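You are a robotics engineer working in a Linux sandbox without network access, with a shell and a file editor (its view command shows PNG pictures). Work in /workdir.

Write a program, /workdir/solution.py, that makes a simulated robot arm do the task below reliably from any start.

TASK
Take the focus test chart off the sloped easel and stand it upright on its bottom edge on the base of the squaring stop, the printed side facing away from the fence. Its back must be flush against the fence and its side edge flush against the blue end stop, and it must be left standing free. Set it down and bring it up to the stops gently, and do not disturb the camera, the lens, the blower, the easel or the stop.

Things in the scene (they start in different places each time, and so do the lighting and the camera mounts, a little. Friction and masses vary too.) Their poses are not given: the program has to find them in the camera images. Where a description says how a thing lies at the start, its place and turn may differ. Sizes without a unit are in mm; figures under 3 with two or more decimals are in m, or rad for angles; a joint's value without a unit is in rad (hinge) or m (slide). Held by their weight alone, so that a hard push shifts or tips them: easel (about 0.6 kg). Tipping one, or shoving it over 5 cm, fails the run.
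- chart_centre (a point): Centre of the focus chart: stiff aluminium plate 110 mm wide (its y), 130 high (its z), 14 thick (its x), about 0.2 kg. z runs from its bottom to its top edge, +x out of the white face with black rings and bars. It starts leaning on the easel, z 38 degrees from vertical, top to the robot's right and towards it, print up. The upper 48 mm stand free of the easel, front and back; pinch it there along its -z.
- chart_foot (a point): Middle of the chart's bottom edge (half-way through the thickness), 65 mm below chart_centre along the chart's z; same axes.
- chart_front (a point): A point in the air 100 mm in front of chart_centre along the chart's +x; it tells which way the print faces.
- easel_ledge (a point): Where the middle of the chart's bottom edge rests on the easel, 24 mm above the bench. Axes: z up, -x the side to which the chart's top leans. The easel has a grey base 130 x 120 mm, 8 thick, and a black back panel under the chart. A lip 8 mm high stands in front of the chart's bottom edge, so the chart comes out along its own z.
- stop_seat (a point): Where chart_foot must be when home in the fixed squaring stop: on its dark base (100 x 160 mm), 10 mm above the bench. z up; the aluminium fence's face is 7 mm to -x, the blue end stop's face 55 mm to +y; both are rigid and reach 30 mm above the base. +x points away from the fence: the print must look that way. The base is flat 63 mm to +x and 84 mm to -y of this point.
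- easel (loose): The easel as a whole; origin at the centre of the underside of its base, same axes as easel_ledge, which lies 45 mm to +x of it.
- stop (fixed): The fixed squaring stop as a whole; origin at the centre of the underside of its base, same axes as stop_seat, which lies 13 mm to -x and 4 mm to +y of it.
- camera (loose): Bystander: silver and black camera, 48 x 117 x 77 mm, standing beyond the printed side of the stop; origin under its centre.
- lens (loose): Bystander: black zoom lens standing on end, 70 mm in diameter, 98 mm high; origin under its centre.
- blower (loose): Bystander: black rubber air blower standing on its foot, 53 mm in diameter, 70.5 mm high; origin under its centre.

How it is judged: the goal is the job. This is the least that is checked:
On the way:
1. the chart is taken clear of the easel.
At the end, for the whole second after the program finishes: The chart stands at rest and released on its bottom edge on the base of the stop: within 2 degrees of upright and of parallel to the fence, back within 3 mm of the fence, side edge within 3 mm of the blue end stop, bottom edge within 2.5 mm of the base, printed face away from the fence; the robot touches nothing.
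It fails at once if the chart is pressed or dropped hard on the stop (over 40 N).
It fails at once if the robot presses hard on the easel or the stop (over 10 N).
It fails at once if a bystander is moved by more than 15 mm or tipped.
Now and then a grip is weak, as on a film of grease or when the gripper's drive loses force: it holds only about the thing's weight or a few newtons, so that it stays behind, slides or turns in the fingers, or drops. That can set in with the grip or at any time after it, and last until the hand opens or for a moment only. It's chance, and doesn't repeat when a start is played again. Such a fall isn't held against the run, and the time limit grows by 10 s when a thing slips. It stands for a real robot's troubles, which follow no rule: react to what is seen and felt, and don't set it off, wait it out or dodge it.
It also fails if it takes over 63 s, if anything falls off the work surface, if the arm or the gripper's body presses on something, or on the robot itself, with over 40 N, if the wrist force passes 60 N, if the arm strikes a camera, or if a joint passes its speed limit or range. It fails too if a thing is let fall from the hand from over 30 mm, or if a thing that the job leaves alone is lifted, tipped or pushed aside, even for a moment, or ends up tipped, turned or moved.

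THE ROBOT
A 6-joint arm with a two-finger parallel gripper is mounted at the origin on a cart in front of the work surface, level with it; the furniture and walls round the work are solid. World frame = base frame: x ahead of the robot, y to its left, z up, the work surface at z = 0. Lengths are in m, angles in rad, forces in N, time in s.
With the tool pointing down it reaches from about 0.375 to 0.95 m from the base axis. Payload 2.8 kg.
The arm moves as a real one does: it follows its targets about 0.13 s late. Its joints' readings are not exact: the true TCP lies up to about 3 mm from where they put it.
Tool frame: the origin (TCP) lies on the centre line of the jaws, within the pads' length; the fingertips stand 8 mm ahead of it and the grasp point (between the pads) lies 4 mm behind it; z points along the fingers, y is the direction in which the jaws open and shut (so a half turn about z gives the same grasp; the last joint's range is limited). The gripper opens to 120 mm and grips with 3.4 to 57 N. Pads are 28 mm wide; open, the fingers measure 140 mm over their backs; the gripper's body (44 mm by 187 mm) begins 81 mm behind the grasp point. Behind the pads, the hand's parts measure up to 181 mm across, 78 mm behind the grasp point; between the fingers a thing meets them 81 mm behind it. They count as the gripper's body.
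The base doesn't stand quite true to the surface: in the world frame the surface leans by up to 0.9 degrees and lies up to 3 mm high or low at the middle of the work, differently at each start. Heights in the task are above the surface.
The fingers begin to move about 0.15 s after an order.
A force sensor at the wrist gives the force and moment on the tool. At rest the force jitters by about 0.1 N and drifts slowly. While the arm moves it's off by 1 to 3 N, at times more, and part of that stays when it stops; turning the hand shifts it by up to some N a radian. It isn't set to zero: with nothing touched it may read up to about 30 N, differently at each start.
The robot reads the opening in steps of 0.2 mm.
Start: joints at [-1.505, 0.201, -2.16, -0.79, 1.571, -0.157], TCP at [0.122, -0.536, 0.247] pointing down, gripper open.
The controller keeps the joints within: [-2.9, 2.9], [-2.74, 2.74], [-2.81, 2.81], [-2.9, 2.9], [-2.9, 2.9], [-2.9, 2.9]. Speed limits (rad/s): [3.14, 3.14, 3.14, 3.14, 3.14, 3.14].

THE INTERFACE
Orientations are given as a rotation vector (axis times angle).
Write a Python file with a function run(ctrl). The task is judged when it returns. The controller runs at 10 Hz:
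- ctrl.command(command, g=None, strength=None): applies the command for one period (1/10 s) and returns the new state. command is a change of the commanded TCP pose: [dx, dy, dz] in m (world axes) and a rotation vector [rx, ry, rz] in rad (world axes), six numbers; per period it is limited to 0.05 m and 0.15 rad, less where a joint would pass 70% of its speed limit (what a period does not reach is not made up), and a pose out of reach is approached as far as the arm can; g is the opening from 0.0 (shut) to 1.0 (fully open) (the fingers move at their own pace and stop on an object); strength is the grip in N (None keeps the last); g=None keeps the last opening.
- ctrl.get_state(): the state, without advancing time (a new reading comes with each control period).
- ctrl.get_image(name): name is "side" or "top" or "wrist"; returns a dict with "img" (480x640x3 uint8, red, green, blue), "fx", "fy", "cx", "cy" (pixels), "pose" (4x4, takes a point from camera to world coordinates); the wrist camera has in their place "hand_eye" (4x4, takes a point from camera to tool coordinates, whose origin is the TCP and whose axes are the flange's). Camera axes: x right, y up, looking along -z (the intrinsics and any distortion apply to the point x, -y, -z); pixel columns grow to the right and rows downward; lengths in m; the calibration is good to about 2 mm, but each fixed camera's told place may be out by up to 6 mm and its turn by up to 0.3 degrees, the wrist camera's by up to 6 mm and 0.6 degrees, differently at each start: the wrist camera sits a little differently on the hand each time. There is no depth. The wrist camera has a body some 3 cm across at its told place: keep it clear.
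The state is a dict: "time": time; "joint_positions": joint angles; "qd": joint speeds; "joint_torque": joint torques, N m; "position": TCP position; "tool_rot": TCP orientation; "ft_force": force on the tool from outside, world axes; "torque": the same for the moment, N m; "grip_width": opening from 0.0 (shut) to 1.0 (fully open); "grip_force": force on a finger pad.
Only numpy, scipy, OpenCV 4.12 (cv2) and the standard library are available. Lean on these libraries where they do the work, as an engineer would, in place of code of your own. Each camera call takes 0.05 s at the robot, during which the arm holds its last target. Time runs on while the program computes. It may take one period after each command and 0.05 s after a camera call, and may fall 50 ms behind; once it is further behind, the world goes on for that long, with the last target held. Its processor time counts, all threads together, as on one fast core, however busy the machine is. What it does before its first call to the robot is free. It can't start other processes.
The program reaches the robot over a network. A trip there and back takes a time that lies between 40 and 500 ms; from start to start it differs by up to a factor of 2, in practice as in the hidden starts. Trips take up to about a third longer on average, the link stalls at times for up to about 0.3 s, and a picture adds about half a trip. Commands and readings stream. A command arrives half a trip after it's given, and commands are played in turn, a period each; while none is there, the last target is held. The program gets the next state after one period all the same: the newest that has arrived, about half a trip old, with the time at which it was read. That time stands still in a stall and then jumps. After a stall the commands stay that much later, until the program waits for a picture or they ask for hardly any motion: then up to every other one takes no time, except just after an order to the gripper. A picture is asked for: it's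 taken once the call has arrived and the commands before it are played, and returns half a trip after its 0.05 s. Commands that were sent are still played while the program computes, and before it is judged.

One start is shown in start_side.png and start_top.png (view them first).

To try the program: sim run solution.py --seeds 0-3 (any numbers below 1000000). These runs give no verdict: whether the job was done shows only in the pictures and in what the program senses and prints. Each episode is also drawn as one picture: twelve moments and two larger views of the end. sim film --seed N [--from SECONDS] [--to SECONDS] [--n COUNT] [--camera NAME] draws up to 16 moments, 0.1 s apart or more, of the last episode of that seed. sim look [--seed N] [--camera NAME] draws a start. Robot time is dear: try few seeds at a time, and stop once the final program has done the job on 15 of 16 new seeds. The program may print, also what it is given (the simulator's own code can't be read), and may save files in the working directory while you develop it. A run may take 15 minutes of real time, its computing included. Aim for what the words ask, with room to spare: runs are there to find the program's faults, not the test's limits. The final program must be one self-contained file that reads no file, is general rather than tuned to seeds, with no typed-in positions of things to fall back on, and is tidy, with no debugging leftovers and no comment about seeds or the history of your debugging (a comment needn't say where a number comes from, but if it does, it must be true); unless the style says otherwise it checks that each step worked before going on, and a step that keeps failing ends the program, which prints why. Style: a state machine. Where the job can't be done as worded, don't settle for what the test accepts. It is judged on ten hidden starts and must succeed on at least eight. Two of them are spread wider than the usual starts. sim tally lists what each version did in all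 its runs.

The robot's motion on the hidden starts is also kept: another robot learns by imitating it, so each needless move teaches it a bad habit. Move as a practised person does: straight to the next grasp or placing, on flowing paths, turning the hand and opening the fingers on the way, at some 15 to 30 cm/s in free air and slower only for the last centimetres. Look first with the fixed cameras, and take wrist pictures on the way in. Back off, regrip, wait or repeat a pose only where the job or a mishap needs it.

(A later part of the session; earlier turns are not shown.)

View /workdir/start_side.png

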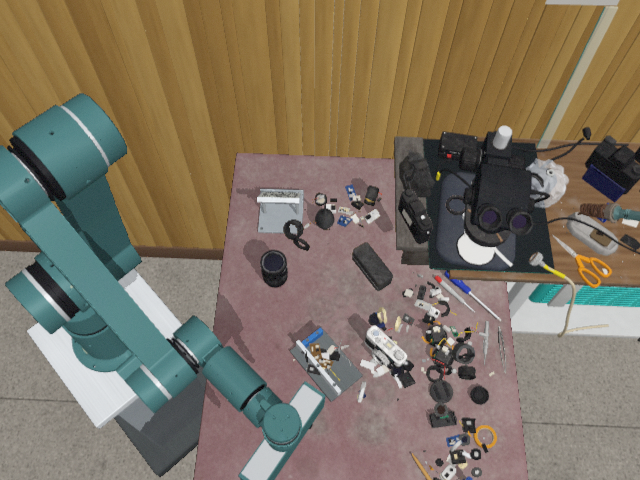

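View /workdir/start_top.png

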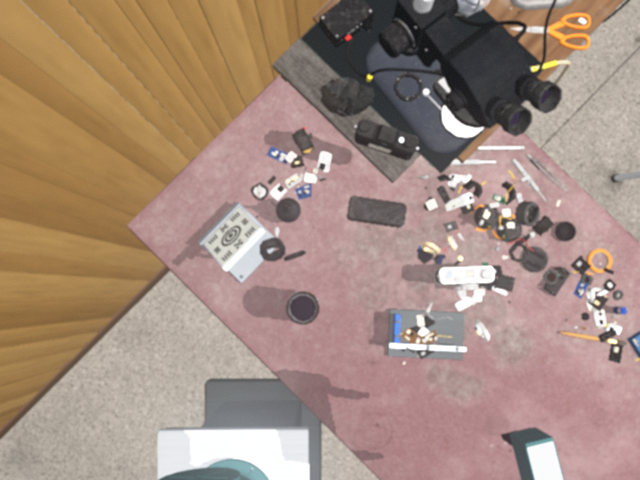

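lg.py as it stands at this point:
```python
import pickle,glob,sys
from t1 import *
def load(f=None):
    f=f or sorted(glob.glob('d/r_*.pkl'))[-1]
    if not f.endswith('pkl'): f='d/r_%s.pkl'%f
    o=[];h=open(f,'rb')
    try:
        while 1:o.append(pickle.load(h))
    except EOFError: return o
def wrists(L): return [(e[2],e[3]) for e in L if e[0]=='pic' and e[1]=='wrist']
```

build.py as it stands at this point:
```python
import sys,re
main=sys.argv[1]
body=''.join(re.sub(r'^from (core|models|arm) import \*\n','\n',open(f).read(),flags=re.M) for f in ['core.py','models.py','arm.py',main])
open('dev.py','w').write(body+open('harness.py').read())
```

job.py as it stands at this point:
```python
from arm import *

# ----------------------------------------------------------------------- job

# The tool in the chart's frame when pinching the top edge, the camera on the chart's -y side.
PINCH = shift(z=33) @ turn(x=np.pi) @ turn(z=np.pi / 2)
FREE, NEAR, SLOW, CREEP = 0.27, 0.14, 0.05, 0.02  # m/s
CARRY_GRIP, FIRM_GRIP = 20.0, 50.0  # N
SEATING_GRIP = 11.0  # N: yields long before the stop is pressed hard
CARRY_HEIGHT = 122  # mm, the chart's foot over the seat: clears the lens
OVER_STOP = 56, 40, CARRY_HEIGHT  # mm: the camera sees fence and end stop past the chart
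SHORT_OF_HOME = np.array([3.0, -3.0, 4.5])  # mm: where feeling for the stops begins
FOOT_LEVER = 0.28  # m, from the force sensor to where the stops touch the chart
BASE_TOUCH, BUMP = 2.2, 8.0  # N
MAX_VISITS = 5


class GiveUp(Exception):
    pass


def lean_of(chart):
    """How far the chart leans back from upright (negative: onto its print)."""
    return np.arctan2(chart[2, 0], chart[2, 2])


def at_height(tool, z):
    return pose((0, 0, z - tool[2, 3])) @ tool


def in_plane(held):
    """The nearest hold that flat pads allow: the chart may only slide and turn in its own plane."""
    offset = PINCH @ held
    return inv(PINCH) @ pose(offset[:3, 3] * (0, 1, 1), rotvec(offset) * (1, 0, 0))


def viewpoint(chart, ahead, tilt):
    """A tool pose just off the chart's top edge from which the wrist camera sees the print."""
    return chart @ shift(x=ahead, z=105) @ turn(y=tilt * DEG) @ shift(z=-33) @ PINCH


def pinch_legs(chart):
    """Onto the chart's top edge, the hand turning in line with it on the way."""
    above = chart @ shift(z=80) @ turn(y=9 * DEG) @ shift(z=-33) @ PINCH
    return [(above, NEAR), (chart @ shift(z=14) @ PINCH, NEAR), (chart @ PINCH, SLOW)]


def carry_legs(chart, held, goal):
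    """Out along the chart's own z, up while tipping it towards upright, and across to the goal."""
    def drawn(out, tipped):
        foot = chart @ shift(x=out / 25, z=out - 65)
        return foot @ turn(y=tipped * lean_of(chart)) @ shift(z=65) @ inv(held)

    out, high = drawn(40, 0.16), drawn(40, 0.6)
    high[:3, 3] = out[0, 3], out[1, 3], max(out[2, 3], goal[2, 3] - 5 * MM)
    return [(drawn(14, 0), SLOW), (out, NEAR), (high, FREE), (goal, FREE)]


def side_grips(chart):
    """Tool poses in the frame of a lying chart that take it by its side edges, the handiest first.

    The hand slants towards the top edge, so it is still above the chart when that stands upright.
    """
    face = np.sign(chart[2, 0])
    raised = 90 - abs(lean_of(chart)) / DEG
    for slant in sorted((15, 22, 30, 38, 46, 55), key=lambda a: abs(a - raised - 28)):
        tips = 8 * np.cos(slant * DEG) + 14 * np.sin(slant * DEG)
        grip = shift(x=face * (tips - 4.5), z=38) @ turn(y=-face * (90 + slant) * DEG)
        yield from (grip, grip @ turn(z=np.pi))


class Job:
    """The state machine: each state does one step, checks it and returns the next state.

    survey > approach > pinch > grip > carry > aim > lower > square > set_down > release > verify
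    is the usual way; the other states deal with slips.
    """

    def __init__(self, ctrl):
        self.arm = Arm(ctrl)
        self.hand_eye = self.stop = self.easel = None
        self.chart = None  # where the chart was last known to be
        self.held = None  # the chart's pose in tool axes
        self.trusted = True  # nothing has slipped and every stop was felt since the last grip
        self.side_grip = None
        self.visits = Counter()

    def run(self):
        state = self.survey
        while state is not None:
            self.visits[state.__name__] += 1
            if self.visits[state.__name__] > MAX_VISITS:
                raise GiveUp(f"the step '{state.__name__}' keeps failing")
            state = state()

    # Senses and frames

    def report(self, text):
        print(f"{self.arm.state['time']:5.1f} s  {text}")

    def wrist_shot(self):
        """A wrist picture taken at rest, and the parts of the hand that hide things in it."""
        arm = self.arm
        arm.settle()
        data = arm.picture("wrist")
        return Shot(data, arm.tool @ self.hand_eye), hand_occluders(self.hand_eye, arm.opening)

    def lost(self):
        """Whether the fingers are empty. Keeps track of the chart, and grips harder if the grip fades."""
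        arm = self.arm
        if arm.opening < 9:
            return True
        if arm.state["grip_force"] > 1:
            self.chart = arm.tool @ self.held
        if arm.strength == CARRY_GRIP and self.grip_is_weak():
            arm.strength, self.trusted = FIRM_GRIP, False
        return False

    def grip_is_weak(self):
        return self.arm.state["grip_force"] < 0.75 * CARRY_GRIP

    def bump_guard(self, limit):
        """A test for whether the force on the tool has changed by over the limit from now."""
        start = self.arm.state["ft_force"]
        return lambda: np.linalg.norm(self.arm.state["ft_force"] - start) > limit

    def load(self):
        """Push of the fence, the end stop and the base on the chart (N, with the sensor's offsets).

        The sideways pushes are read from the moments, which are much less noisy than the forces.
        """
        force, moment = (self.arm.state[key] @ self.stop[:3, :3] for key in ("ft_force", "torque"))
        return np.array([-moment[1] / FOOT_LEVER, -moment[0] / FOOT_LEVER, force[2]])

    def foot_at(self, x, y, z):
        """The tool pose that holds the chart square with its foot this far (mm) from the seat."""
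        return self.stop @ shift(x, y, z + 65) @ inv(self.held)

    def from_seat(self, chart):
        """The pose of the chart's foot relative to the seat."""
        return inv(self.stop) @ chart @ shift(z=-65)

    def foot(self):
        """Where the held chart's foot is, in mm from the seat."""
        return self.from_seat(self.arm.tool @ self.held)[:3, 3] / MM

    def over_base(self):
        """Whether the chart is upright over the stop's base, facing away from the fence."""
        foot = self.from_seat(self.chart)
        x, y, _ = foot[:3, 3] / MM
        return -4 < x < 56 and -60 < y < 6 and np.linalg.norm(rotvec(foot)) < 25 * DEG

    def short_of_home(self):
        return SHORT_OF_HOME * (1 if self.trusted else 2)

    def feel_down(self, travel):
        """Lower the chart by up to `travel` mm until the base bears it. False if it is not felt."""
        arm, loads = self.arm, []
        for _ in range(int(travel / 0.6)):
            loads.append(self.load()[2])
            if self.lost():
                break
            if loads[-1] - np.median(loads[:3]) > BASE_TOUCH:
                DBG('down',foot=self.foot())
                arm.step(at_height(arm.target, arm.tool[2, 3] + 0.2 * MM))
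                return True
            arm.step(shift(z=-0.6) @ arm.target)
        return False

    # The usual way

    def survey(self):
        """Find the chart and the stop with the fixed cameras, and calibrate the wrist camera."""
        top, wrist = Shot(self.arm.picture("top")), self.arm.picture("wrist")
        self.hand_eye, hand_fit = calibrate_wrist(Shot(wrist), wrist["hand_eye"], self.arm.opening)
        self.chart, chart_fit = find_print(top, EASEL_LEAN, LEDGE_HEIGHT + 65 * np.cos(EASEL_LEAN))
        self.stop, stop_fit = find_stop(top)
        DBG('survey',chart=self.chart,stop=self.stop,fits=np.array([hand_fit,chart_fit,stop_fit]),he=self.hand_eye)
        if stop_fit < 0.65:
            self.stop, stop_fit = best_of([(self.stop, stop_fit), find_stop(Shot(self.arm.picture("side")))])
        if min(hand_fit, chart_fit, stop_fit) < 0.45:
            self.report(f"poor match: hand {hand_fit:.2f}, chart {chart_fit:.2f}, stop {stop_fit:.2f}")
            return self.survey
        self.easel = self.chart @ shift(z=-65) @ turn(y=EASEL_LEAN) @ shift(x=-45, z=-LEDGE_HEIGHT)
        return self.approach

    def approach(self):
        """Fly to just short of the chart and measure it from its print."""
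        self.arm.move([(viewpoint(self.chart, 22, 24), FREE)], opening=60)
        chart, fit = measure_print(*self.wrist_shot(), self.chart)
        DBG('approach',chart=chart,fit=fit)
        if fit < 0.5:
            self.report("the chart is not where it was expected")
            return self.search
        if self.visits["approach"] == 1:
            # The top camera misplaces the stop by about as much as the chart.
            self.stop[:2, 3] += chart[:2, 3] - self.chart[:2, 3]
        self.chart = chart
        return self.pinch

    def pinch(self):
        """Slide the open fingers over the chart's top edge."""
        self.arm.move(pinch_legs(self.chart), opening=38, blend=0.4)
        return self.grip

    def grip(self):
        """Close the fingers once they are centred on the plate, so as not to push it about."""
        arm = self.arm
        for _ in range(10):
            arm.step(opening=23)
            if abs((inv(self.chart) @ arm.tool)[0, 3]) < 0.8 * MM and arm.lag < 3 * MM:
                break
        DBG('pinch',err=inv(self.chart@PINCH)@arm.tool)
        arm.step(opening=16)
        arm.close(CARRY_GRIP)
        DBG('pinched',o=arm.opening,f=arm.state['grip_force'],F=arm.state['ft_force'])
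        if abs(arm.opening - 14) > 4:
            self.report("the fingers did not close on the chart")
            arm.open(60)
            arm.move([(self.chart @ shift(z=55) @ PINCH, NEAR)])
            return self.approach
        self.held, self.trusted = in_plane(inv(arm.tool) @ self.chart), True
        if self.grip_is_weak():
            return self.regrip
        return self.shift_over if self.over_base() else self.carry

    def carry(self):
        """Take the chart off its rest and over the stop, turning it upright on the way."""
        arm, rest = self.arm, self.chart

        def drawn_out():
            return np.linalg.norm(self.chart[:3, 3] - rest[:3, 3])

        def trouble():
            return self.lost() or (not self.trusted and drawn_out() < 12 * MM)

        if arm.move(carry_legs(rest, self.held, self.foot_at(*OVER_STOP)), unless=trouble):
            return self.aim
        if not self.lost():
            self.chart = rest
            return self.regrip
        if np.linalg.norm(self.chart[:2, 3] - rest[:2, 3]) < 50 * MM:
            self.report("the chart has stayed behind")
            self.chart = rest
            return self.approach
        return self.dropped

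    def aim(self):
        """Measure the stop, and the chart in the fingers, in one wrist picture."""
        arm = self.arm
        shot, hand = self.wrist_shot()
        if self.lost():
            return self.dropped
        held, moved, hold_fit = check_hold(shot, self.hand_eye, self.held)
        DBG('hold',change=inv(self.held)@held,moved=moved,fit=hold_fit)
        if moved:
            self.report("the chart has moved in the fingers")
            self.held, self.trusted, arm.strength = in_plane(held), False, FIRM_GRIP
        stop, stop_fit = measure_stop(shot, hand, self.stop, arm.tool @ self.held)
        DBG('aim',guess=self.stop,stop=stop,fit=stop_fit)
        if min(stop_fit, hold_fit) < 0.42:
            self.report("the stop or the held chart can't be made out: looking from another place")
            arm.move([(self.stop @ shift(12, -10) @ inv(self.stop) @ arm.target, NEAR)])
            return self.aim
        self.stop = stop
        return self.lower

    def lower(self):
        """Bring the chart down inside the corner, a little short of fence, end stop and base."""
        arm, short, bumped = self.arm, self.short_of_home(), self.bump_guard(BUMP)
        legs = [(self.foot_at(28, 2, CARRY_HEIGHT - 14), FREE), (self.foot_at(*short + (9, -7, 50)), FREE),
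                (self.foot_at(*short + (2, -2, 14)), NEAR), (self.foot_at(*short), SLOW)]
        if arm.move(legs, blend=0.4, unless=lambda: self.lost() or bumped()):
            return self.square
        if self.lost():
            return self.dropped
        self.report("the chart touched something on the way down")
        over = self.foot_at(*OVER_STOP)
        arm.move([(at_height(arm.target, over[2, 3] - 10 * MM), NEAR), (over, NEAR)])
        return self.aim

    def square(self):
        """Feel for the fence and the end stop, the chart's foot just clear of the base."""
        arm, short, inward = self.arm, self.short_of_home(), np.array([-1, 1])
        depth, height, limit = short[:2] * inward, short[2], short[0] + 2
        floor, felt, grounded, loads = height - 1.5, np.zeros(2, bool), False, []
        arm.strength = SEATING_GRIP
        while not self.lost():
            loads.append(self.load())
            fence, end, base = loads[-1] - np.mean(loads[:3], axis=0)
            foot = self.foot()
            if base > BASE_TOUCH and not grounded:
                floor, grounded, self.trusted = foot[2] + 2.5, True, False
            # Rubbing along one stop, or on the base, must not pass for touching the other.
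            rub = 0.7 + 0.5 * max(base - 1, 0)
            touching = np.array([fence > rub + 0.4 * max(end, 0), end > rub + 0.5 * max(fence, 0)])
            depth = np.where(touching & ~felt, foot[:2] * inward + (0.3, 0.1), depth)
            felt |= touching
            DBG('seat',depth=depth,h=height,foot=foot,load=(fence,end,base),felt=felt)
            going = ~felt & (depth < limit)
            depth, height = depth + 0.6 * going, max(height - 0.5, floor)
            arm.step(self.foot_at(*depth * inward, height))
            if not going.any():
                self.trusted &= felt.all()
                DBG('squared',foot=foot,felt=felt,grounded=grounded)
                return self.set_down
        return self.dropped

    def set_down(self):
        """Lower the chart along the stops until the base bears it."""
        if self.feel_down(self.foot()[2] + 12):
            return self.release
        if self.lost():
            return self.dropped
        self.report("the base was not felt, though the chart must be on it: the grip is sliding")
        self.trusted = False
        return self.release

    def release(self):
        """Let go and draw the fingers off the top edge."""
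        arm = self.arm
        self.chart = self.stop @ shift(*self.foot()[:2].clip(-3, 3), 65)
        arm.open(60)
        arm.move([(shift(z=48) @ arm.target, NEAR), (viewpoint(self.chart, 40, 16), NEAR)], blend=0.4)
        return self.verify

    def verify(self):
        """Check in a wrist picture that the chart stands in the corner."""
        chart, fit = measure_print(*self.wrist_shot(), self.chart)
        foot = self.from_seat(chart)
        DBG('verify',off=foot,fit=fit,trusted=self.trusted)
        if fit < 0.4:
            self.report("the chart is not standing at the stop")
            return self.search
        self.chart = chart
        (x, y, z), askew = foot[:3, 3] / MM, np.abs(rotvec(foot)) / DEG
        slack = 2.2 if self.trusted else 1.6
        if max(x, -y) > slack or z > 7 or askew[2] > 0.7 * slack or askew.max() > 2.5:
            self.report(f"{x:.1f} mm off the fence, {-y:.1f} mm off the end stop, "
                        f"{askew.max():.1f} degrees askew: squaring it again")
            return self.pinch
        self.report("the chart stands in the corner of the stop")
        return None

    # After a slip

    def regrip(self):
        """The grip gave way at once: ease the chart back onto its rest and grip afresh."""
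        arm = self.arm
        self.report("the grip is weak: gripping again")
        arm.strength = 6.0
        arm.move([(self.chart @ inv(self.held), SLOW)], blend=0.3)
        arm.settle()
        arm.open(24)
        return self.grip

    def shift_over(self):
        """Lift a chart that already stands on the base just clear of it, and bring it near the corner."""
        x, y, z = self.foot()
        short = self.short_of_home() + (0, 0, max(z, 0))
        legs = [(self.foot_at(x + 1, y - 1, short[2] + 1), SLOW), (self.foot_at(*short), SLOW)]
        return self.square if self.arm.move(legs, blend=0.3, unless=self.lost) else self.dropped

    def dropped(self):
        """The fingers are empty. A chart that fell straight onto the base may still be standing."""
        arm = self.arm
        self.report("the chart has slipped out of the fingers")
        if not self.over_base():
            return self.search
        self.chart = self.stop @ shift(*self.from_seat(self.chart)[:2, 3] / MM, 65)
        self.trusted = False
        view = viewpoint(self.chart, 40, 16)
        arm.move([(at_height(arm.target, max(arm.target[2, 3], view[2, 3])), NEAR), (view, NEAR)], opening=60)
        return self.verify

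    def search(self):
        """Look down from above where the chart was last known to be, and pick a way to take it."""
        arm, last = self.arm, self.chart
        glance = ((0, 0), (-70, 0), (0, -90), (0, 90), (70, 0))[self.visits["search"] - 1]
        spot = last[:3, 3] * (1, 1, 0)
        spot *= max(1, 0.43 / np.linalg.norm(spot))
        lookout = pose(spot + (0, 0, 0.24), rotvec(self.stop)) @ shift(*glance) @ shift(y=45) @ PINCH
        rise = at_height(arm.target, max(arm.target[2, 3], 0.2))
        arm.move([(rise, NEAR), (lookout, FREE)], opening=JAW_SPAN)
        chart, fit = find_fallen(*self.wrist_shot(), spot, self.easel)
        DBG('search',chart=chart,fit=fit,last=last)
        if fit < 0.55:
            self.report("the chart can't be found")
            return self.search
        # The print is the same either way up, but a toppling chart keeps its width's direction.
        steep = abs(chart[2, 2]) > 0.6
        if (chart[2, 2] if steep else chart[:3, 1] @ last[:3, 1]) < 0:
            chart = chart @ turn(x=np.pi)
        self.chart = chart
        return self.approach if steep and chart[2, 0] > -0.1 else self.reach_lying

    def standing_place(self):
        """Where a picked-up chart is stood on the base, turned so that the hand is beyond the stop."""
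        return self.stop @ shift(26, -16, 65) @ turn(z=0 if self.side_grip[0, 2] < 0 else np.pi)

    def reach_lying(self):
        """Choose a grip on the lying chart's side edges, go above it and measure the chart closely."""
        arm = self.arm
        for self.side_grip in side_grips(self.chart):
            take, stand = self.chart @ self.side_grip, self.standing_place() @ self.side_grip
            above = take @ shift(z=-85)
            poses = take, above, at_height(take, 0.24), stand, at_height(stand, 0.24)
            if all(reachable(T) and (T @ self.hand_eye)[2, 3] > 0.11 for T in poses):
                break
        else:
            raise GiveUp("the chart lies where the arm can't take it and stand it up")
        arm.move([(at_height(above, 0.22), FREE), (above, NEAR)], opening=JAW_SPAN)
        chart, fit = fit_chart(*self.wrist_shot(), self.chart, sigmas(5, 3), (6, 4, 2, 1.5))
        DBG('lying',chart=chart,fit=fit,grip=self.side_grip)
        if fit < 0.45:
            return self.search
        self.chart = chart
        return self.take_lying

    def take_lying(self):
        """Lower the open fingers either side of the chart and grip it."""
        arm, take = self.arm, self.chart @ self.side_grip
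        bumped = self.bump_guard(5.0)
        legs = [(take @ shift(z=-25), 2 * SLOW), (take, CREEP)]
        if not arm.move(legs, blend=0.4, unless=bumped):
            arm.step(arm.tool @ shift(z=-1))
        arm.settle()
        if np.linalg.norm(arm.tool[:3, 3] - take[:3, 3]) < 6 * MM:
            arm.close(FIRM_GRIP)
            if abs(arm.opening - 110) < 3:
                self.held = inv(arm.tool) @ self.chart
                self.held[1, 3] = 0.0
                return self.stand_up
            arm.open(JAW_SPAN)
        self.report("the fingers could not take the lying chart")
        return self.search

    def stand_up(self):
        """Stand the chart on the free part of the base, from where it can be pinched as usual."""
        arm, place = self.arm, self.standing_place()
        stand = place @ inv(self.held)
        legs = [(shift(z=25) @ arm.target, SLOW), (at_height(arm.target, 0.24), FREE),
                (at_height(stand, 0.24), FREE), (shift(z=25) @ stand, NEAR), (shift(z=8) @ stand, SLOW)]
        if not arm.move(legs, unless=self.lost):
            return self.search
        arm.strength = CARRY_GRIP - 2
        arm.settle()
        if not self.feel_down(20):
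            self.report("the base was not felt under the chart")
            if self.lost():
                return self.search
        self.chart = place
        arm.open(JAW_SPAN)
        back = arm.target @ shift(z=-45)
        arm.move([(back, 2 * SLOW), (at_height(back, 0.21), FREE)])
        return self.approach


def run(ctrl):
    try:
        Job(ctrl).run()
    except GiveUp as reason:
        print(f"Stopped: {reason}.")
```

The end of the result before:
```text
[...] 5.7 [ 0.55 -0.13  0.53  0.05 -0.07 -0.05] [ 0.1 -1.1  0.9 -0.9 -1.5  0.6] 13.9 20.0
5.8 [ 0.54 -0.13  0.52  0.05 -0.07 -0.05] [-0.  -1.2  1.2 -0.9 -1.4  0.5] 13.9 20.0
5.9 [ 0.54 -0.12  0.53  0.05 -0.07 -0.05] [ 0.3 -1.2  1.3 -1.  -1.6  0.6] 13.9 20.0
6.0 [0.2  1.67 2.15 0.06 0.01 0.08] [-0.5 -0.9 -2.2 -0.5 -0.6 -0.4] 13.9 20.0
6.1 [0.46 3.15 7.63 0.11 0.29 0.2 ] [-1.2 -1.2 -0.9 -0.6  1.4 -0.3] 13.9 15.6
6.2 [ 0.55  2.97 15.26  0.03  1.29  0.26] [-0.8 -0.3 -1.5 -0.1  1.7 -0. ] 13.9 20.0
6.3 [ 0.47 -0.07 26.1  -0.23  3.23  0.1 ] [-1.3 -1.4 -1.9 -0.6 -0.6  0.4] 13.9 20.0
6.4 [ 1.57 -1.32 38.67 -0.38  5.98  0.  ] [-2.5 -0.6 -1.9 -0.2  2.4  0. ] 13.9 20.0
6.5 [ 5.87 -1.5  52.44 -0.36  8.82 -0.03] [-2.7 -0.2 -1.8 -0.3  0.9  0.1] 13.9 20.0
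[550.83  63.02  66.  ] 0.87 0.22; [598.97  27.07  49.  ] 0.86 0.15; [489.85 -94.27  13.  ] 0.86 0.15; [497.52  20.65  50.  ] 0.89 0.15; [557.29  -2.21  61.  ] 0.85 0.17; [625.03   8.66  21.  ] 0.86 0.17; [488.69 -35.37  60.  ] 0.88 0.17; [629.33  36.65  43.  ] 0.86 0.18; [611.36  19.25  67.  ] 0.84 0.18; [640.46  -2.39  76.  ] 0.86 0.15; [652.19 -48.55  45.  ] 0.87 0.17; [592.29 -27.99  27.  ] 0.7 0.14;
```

```bash
cd /workdir; python3 - <<'E'
from lg import *
o=[]
for f in sorted(glob.glob('d/r_*.pkl'))[1:]:
    L=load(f);N={}
    for e in L:
        if e[0]=='note': N.setdefault(e[1],e)
    if 'pinch' not in N: continue
    c=N['approach'][2]['chart'];S=[e[4] for e in L if e[0]=='cmd' and e[4]['time']>N['pinch'][3]-.05]
    k=[i for i,s in enumerate(S) if s['grip_force']>10][0]
    o.append([(inv(c)@toolof(S[i]))[0,3]*1e3 for i in (k-1,k+1)]+[((S[k+1]['torque']-S[k-2]['torque'])@c[:3,:3])[i] for i in (1,2)])
print(np.array(o).T)
s=open('job.py').read()
def sub(a,b):
    global s
    assert a in s,a
    s=s.replace(a,b)
sub('''        arm.step(opening=16)
        arm.close(CARRY_GRIP)
''','''        arm.strength = TOUCH_GRIP
        for opening in (18, 15, 12):
            arm.step(opening=opening)
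        arm.close(CARRY_GRIP)
''')
sub("arm.strength = 6.0","arm.strength = TOUCH_GRIP")
sub("CARRY_GRIP, FIRM_GRIP = 20.0, 50.0","TOUCH_GRIP, CARRY_GRIP, FIRM_GRIP = 5.0, 20.0, 50.0")
sub("SHORT_OF_HOME = np.array([3.0, -3.0, 4.5])","SHORT_OF_HOME = np.array([3.0, -3.0, 5.0])")
open('job.py','w').write(s)
E
cat > inj_drop.py <<'E'

_cmd=_Spy.command
def _command(s,c,g=None,strength=None):
    st=s.c.get_state()
    if not hasattr(s,'k') and st['grip_force']>5 and st['position'][2]>.2 and st['position'][1]<-.13: s.k=0;print('INJECT')
    if hasattr(s,'k'):
        s.k+=1
        if s.k<=2: g=.17
        elif s.k==3: g=0.
    return _cmd(s,c,g,strength)
_Spy.command=_command
E
python3 build.py job.py; cat dev.py inj_drop.py > devi.py; sim run devi.py --seeds 4
```

```text
[[ 0.39  0.11  0.36  1.6   0.09  0.01  0.06  0.01 -0.04  0.02  0.03  0.06  0.08 -0.01  0.01  0.07]
 [ 0.27  0.47  0.3   1.83  0.24  0.08  0.21  0.49 -0.07  0.27  0.03  0.42  0.5   0.76  0.41  0.43]
 [ 0.03 -0.08 -0.01 -0.16 -0.04 -0.06  0.01 -0.1  -0.03 -0.08  0.08 -0.08 -0.03 -0.2  -0.05 -0.13]
 [ 0.07  0.09  0.05  0.07  0.08  0.07  0.05  0.1  -0.01  0.03  0.04  0.07  0.06  0.13  0.09  0.08]]
seed 4: ran (40.49 s, 0.63 s of it while the program computed)
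  peaks (forces smoothed over 0.04 s; joint_speed as a share of its limit): {'wrist_N': 4.96, 'joint_speed': 0.41}
  printed:
    LOG /workdir/d/r_21240090172.pkl
      0.4 survey chart=[557.28  -2.22  75.22  61.   -38.    -0.  ] stop=[ 391.21 -288.85   10.    -11.      0.      0.  ] fits=[0.96 0.85 0.93] he=[  72.09   -5.28 -159.42   90.33    0.1   164.61]
      3.7 approach chart=[561.28  -0.13  76.08  60.08 -37.7    0.64] fit=0.92
      5.3 pinch err=[-0.04  0.43 -0.75  0.03  0.07 -0.02]
      6.0 pinched o=13.91 f=20. F=[-5.83 -0.   -1.24]
    INJECT
      9.4 s  the chart has slipped out of the fingers
     11.1 search chart=[ 578.21 -167.89    2.66  -56.97   86.88 -140.45] fit=0.8 last=[ 477.39 -199.48  193.37    5.54   -3.18    2.3 ]
     13.5 lying chart=[ 575.2  -169.6     6.76  -79.22   89.93 -163.66] fit=0.84 grip=[ -9.43   0.    38.   180.    60.   180.  ]
     21.9 down foot=[ 25.78 -16.4    5.85]
     27.0 approach chart=[ 419.86 -310.6    77.59  168.88   -0.43    0.17] fit=0.96
     28.5 pinch err=[ 0.28 -0.71  0.16 -0.    0.07  0.04]
     29.0 pinched o=13.91 f=19.99 F=[-5.67 -0.52 -1.57]
     33.9 hold change=[ 0.  0.  0.  0.  0. -0.] moved=0 fit=0.97
     33.9 aim guess=[ 395.2  -286.76   10.    -11.      0.      0.  ] stop=[ 399.75 -285.92   13.95  -11.4     0.45   -0.56] fit=0.91
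     36.3 squared foot=[-0.64 -0.6   3.66] felt=[1 1] grounded=0
     37.1 down foot=[-1.09  0.49 -0.14]
     39.0 verify off=[-0.52 -0.46 -1.86 -0.25  0.01  0.24] fit=0.91 trusted=1
     39.0 s  the chart stands in the corner of the stop
seed 4 drawn, picture: /workdir/pics/film_32_4.png
1 run
```

View /workdir/pics/film_32_4.png

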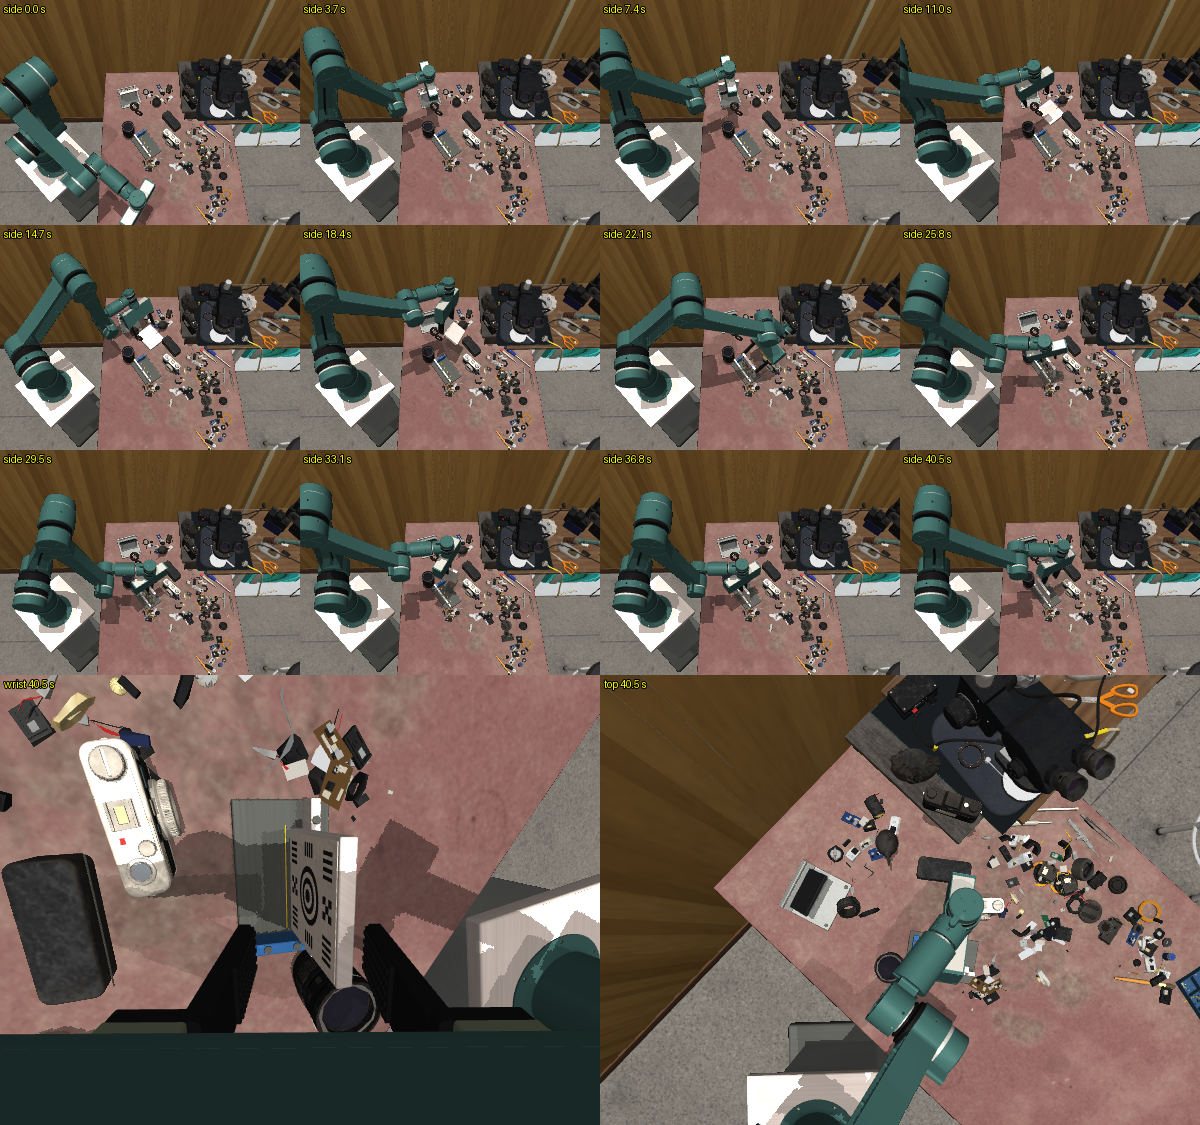

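```bash
cd /workdir; sim film --seed 4 --from 8.2 --to 10.4 --n 12 --camera top; sim film --seed 4 --from 12 --to 27 --n 16 --camera side
```

```text
picture: /workdir/pics/part_2_4.png
picture: /workdir/pics/part_3_4.png
```

View /workdir/pics/part_2_4.png

View /workdir/pics/part_3_4.png

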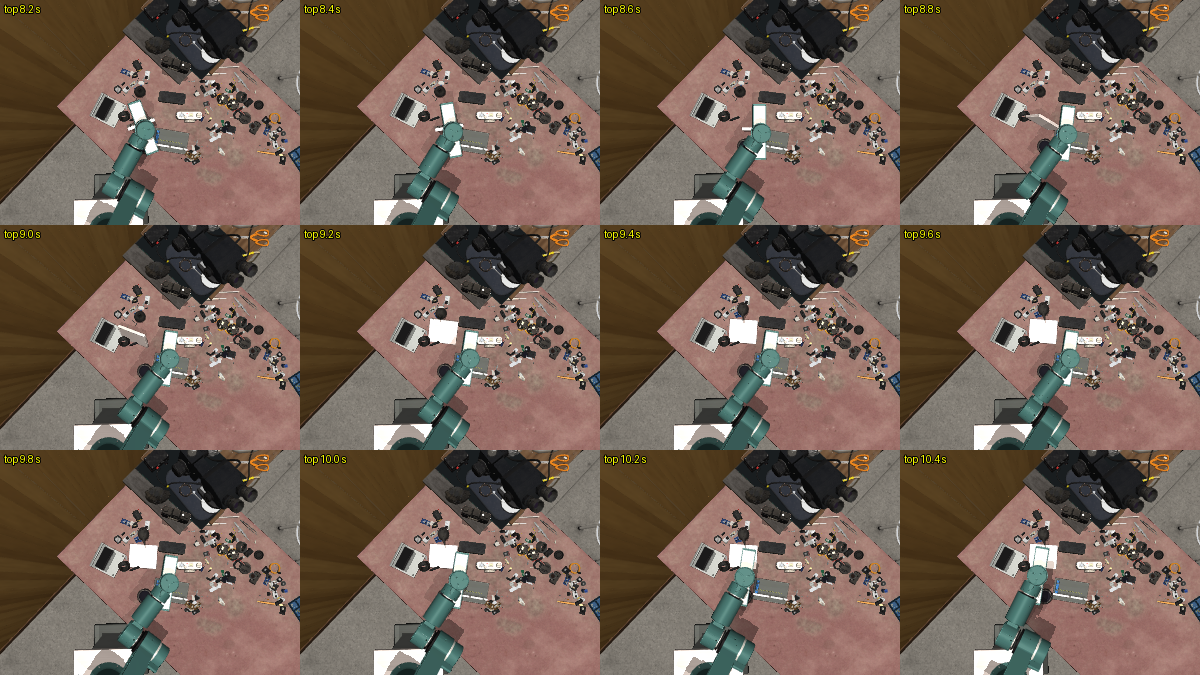

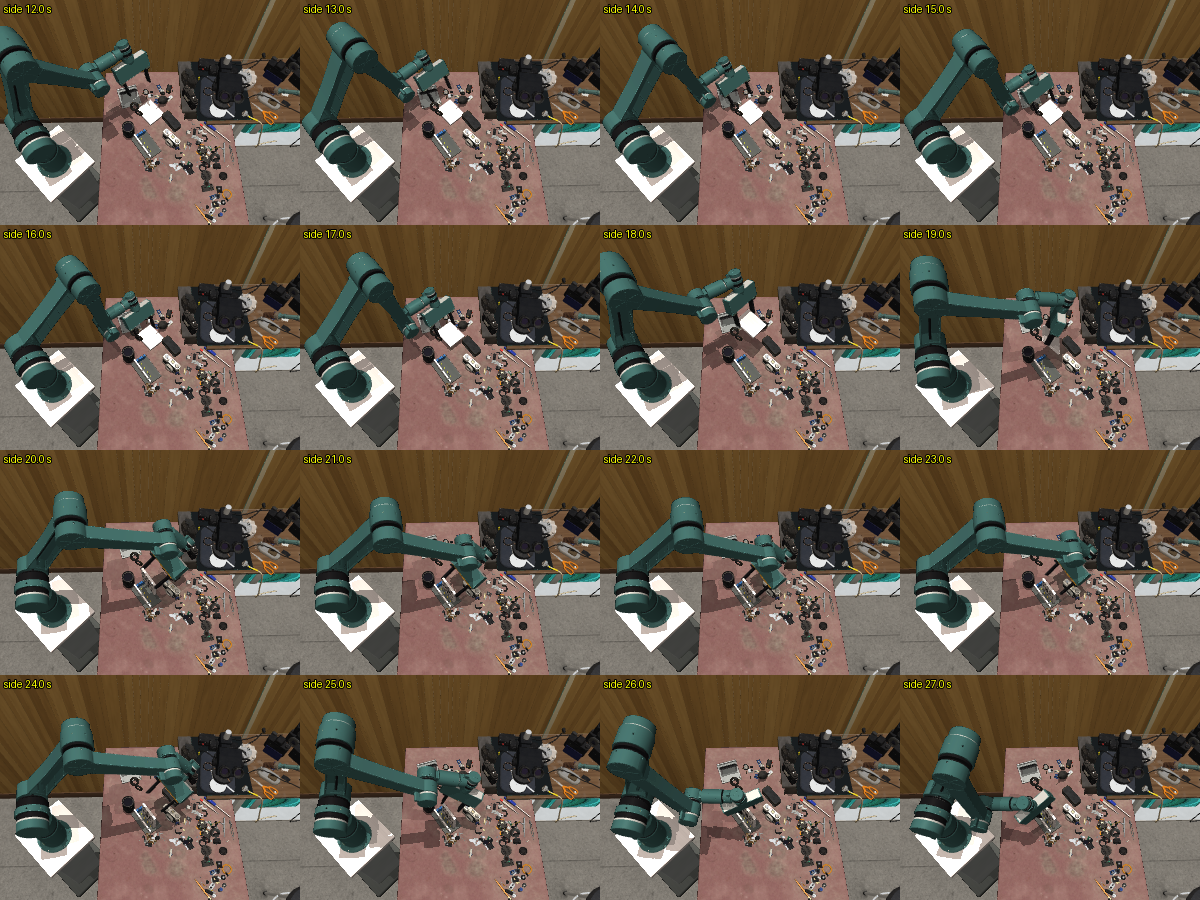

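```bash
cd /workdir; python3 - <<'E'
from lg import *
W=wrists(load('21240090172'))
cv2.imwrite('z2.png',np.hstack([W[i][0]['img'][...,::-1] for i in (2,3,4)]))
s=open('job.py').read()
def sub(a,b):
    global s
    assert a in s,a
    s=s.replace(a,b)
sub('''        # The print is the same either way up, but a toppling chart keeps its width's direction.
        steep = abs(chart[2, 2]) > 0.6
        if (chart[2, 2] if steep else chart[:3, 1] @ last[:3, 1]) < 0:
''','''        # The chart looks the same either way up. But as it topples it keeps the direction of its
        # width, and its top falls away from where it came down.
        steep = abs(chart[2, 2]) > 0.6
        away = (chart[:2, 3] - last[:2, 3]) / (150 * MM)
        if (chart[2, 2] if steep else chart[:3, 1] @ last[:3, 1] + chart[:2, 2] @ away) < 0:
''')
sub("(shift(z=25) @ stand, NEAR), (shift(z=8) @ stand, SLOW)]","(shift(z=28) @ stand, NEAR), (shift(z=12) @ stand, SLOW)]")
sub("self.feel_down(20)","self.feel_down(24)")
open('job.py','w').write(s)
E
cat > inj_drop.py <<'E'

_cmd=_Spy.command;_gs=_Spy.get_state
def _command(s,c,g=None,strength=None):
    st=s.c.get_state()
    if not hasattr(s,'k') and st['grip_force']>15: s.k=-KK
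    if hasattr(s,'k'):
        s.k+=1
        if s.k==1: print('INJECT',st['time'],st['position'])
        if 1<=s.k<=3: g=.135
        elif s.k==4: g=0.
    st=_cmd(s,c,g,strength)
    if 3<=getattr(s,'k',0)<=6: st=dict(st,grip_width=0.,grip_force=0.)
    return st
_Spy.command=_command
E
python3 build.py job.py; for p in "5 13" "7 19" "8 29" "10 38"; do set -- $p; (cat dev.py; echo "KK=$2"; cat inj_drop.py) > devi$1.py; sim run devi$1.py --seeds $1 > o$1.txt & done; wait; cat o5.txt o7.txt o8.txt o10.txt | grep -v 'survey\|pinch'
```

View /workdir/z2.png

```text
seed 5: ran (19.11 s, 1.36 s of it while the program computed)
  peaks (forces smoothed over 0.04 s; joint_speed as a share of its limit): {'wrist_N': 2.88, 'joint_speed': 0.46}
  printed:
    LOG /workdir/d/r_21372254146.pkl
      3.9 approach chart=[626.53  13.36  75.32  20.44 -38.32   1.02] fit=0.92
    INJECT 7.075 [ 0.58990446 -0.00085556  0.19512128]
      7.6 s  the chart has stayed behind
      8.8 approach chart=[626.21  13.37  74.28  23.55 -38.27   1.91] fit=0.06
      8.8 s  the chart is not where it was expected
     11.2 search chart=[445.52 165.93  32.39 136.2   85.34   1.28] fit=0.63 last=[626.53  13.36  75.32  20.44 -38.32   1.02]
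     14.1 lying chart=[442.37 166.49  26.84 130.67  87.68  -6.04] fit=0.3 grip=[ -9.43   0.    38.   180.    60.   180.  ]
     17.7 search chart=[ 381.43  120.81   14.12 -168.19   72.12  152.01] fit=0.61 last=[445.52 165.93  32.39 136.2   85.34   1.28]
    Stopped: the chart lies where the arm can't take it and stand it up.
seed 5 drawn, picture: /workdir/pics/film_35_5.png
1 run
seed 7: ran (11.13 s, 0.33 s of it while the program computed)
  peaks (forces smoothed over 0.04 s; joint_speed as a share of its limit): {'wrist_N': 2.06, 'joint_speed': 0.43}
  printed:
    LOG /workdir/d/r_21372223895.pkl
      3.9 approach chart=[627.78  39.01  78.53  42.2  -38.83   0.61] fit=0.94
    INJECT 7.65 [ 0.54549283 -0.07502164  0.22782392]
      8.1 s  the chart has slipped out of the fingers
      9.7 search chart=[ 630.48 -130.1    10.02  171.2   -85.5   170.84] fit=0.92 last=[ 529.73 -105.96  195.6     5.99   -7.29    2.85]
    Stopped: the chart lies where the arm can't take it and stand it up.
seed 7 drawn, picture: /workdir/pics/film_33_7.png
1 run
seed 8: stopped at 32.23 s: the force at the wrist passed 60 N (32.23 s, 2.06 s of it while the program computed)
  peaks (forces smoothed over 0.04 s; joint_speed as a share of its limit): {'wrist_N': 61.23, 'joint_speed': 0.34}
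  printed:
    LOG /workdir/d/r_21372335525.pkl
      3.9 approach chart=[610.97  25.27  71.89  66.65 -37.86   0.73] fit=0.91
    INJECT 8.7 [ 0.42081644 -0.35927425  0.2310782 ]
      9.3 s  the chart has slipped out of the fingers
     11.1 search chart=[ 411.81 -536.15    4.22   34.13   84.17  -29.91] fit=0.58 last=[ 407.99 -386.07  198.01  -24.46   -0.29    0.34]
     16.4 lying chart=[ 410.36 -537.9     4.18   -6.55   79.3   110.21] fit=0.49 grip=[ -9.43   0.    38.   180.    60.   180.  ]
     18.1 s  the fingers could not take the lying chart
     24.5 search chart=[ 416.39 -520.92   24.59  137.48   80.32   73.69] fit=0.47 last=[ 410.36 -537.9     4.18   -6.55   79.3   110.21]
     23.9 s  the chart can't be found
     26.6 search chart=[ 365.57 -390.05  -13.39    4.57   60.73  -49.34] fit=0.65 last=[ 410.36 -537.9     4.18   -6.55   79.3   110.21]
seed 8 drawn, picture: /workdir/pics/film_34_8.png
1 run
seed 10: ran (23.97 s, 0.23 s of it while the program computed)
  peaks (forces smoothed over 0.04 s; joint_speed as a share of its limit): {'wrist_N': 11.41, 'joint_speed': 0.43}
  printed:
    LOG /workdir/d/r_21372292198.pkl
      3.8 approach chart=[651.57 -46.51  73.85  43.47 -38.03   1.13] fit=0.91
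      8.8 hold change=[-0.  0.  0.  0.  0. -0.] moved=0 fit=0.99
      8.8 aim guess=[ 341.44 -340.98   10.    -23.      0.      0.  ] stop=[ 344.8  -341.77    8.94  -23.      0.6     0.14] fit=0.77
    INJECT 9.6 [ 0.35455493 -0.35669203  0.16052753]
     10.1 s  the chart has slipped out of the fingers
     11.7 verify off=[ 0.88 -3.05  1.75 -0.31  0.67  0.06] fit=0.86 trusted=0
     11.7 s  0.9 mm off the fence, 3.1 mm off the end stop, 0.7 degrees askew: squaring it again
     16.7 squared foot=[-0.5   7.62 11.77] felt=[1 0] grounded=1
     20.6 s  the base was not felt, though the chart must be on it: the grip is sliding
     22.5 verify off=[ 0.77 -0.46  1.75 -0.22  0.49 -0.08] fit=0.84 trusted=0
     22.5 s  the chart stands in the corner of the stop
seed 10 drawn, picture: /workdir/pics/film_36_10.png
1 run
```

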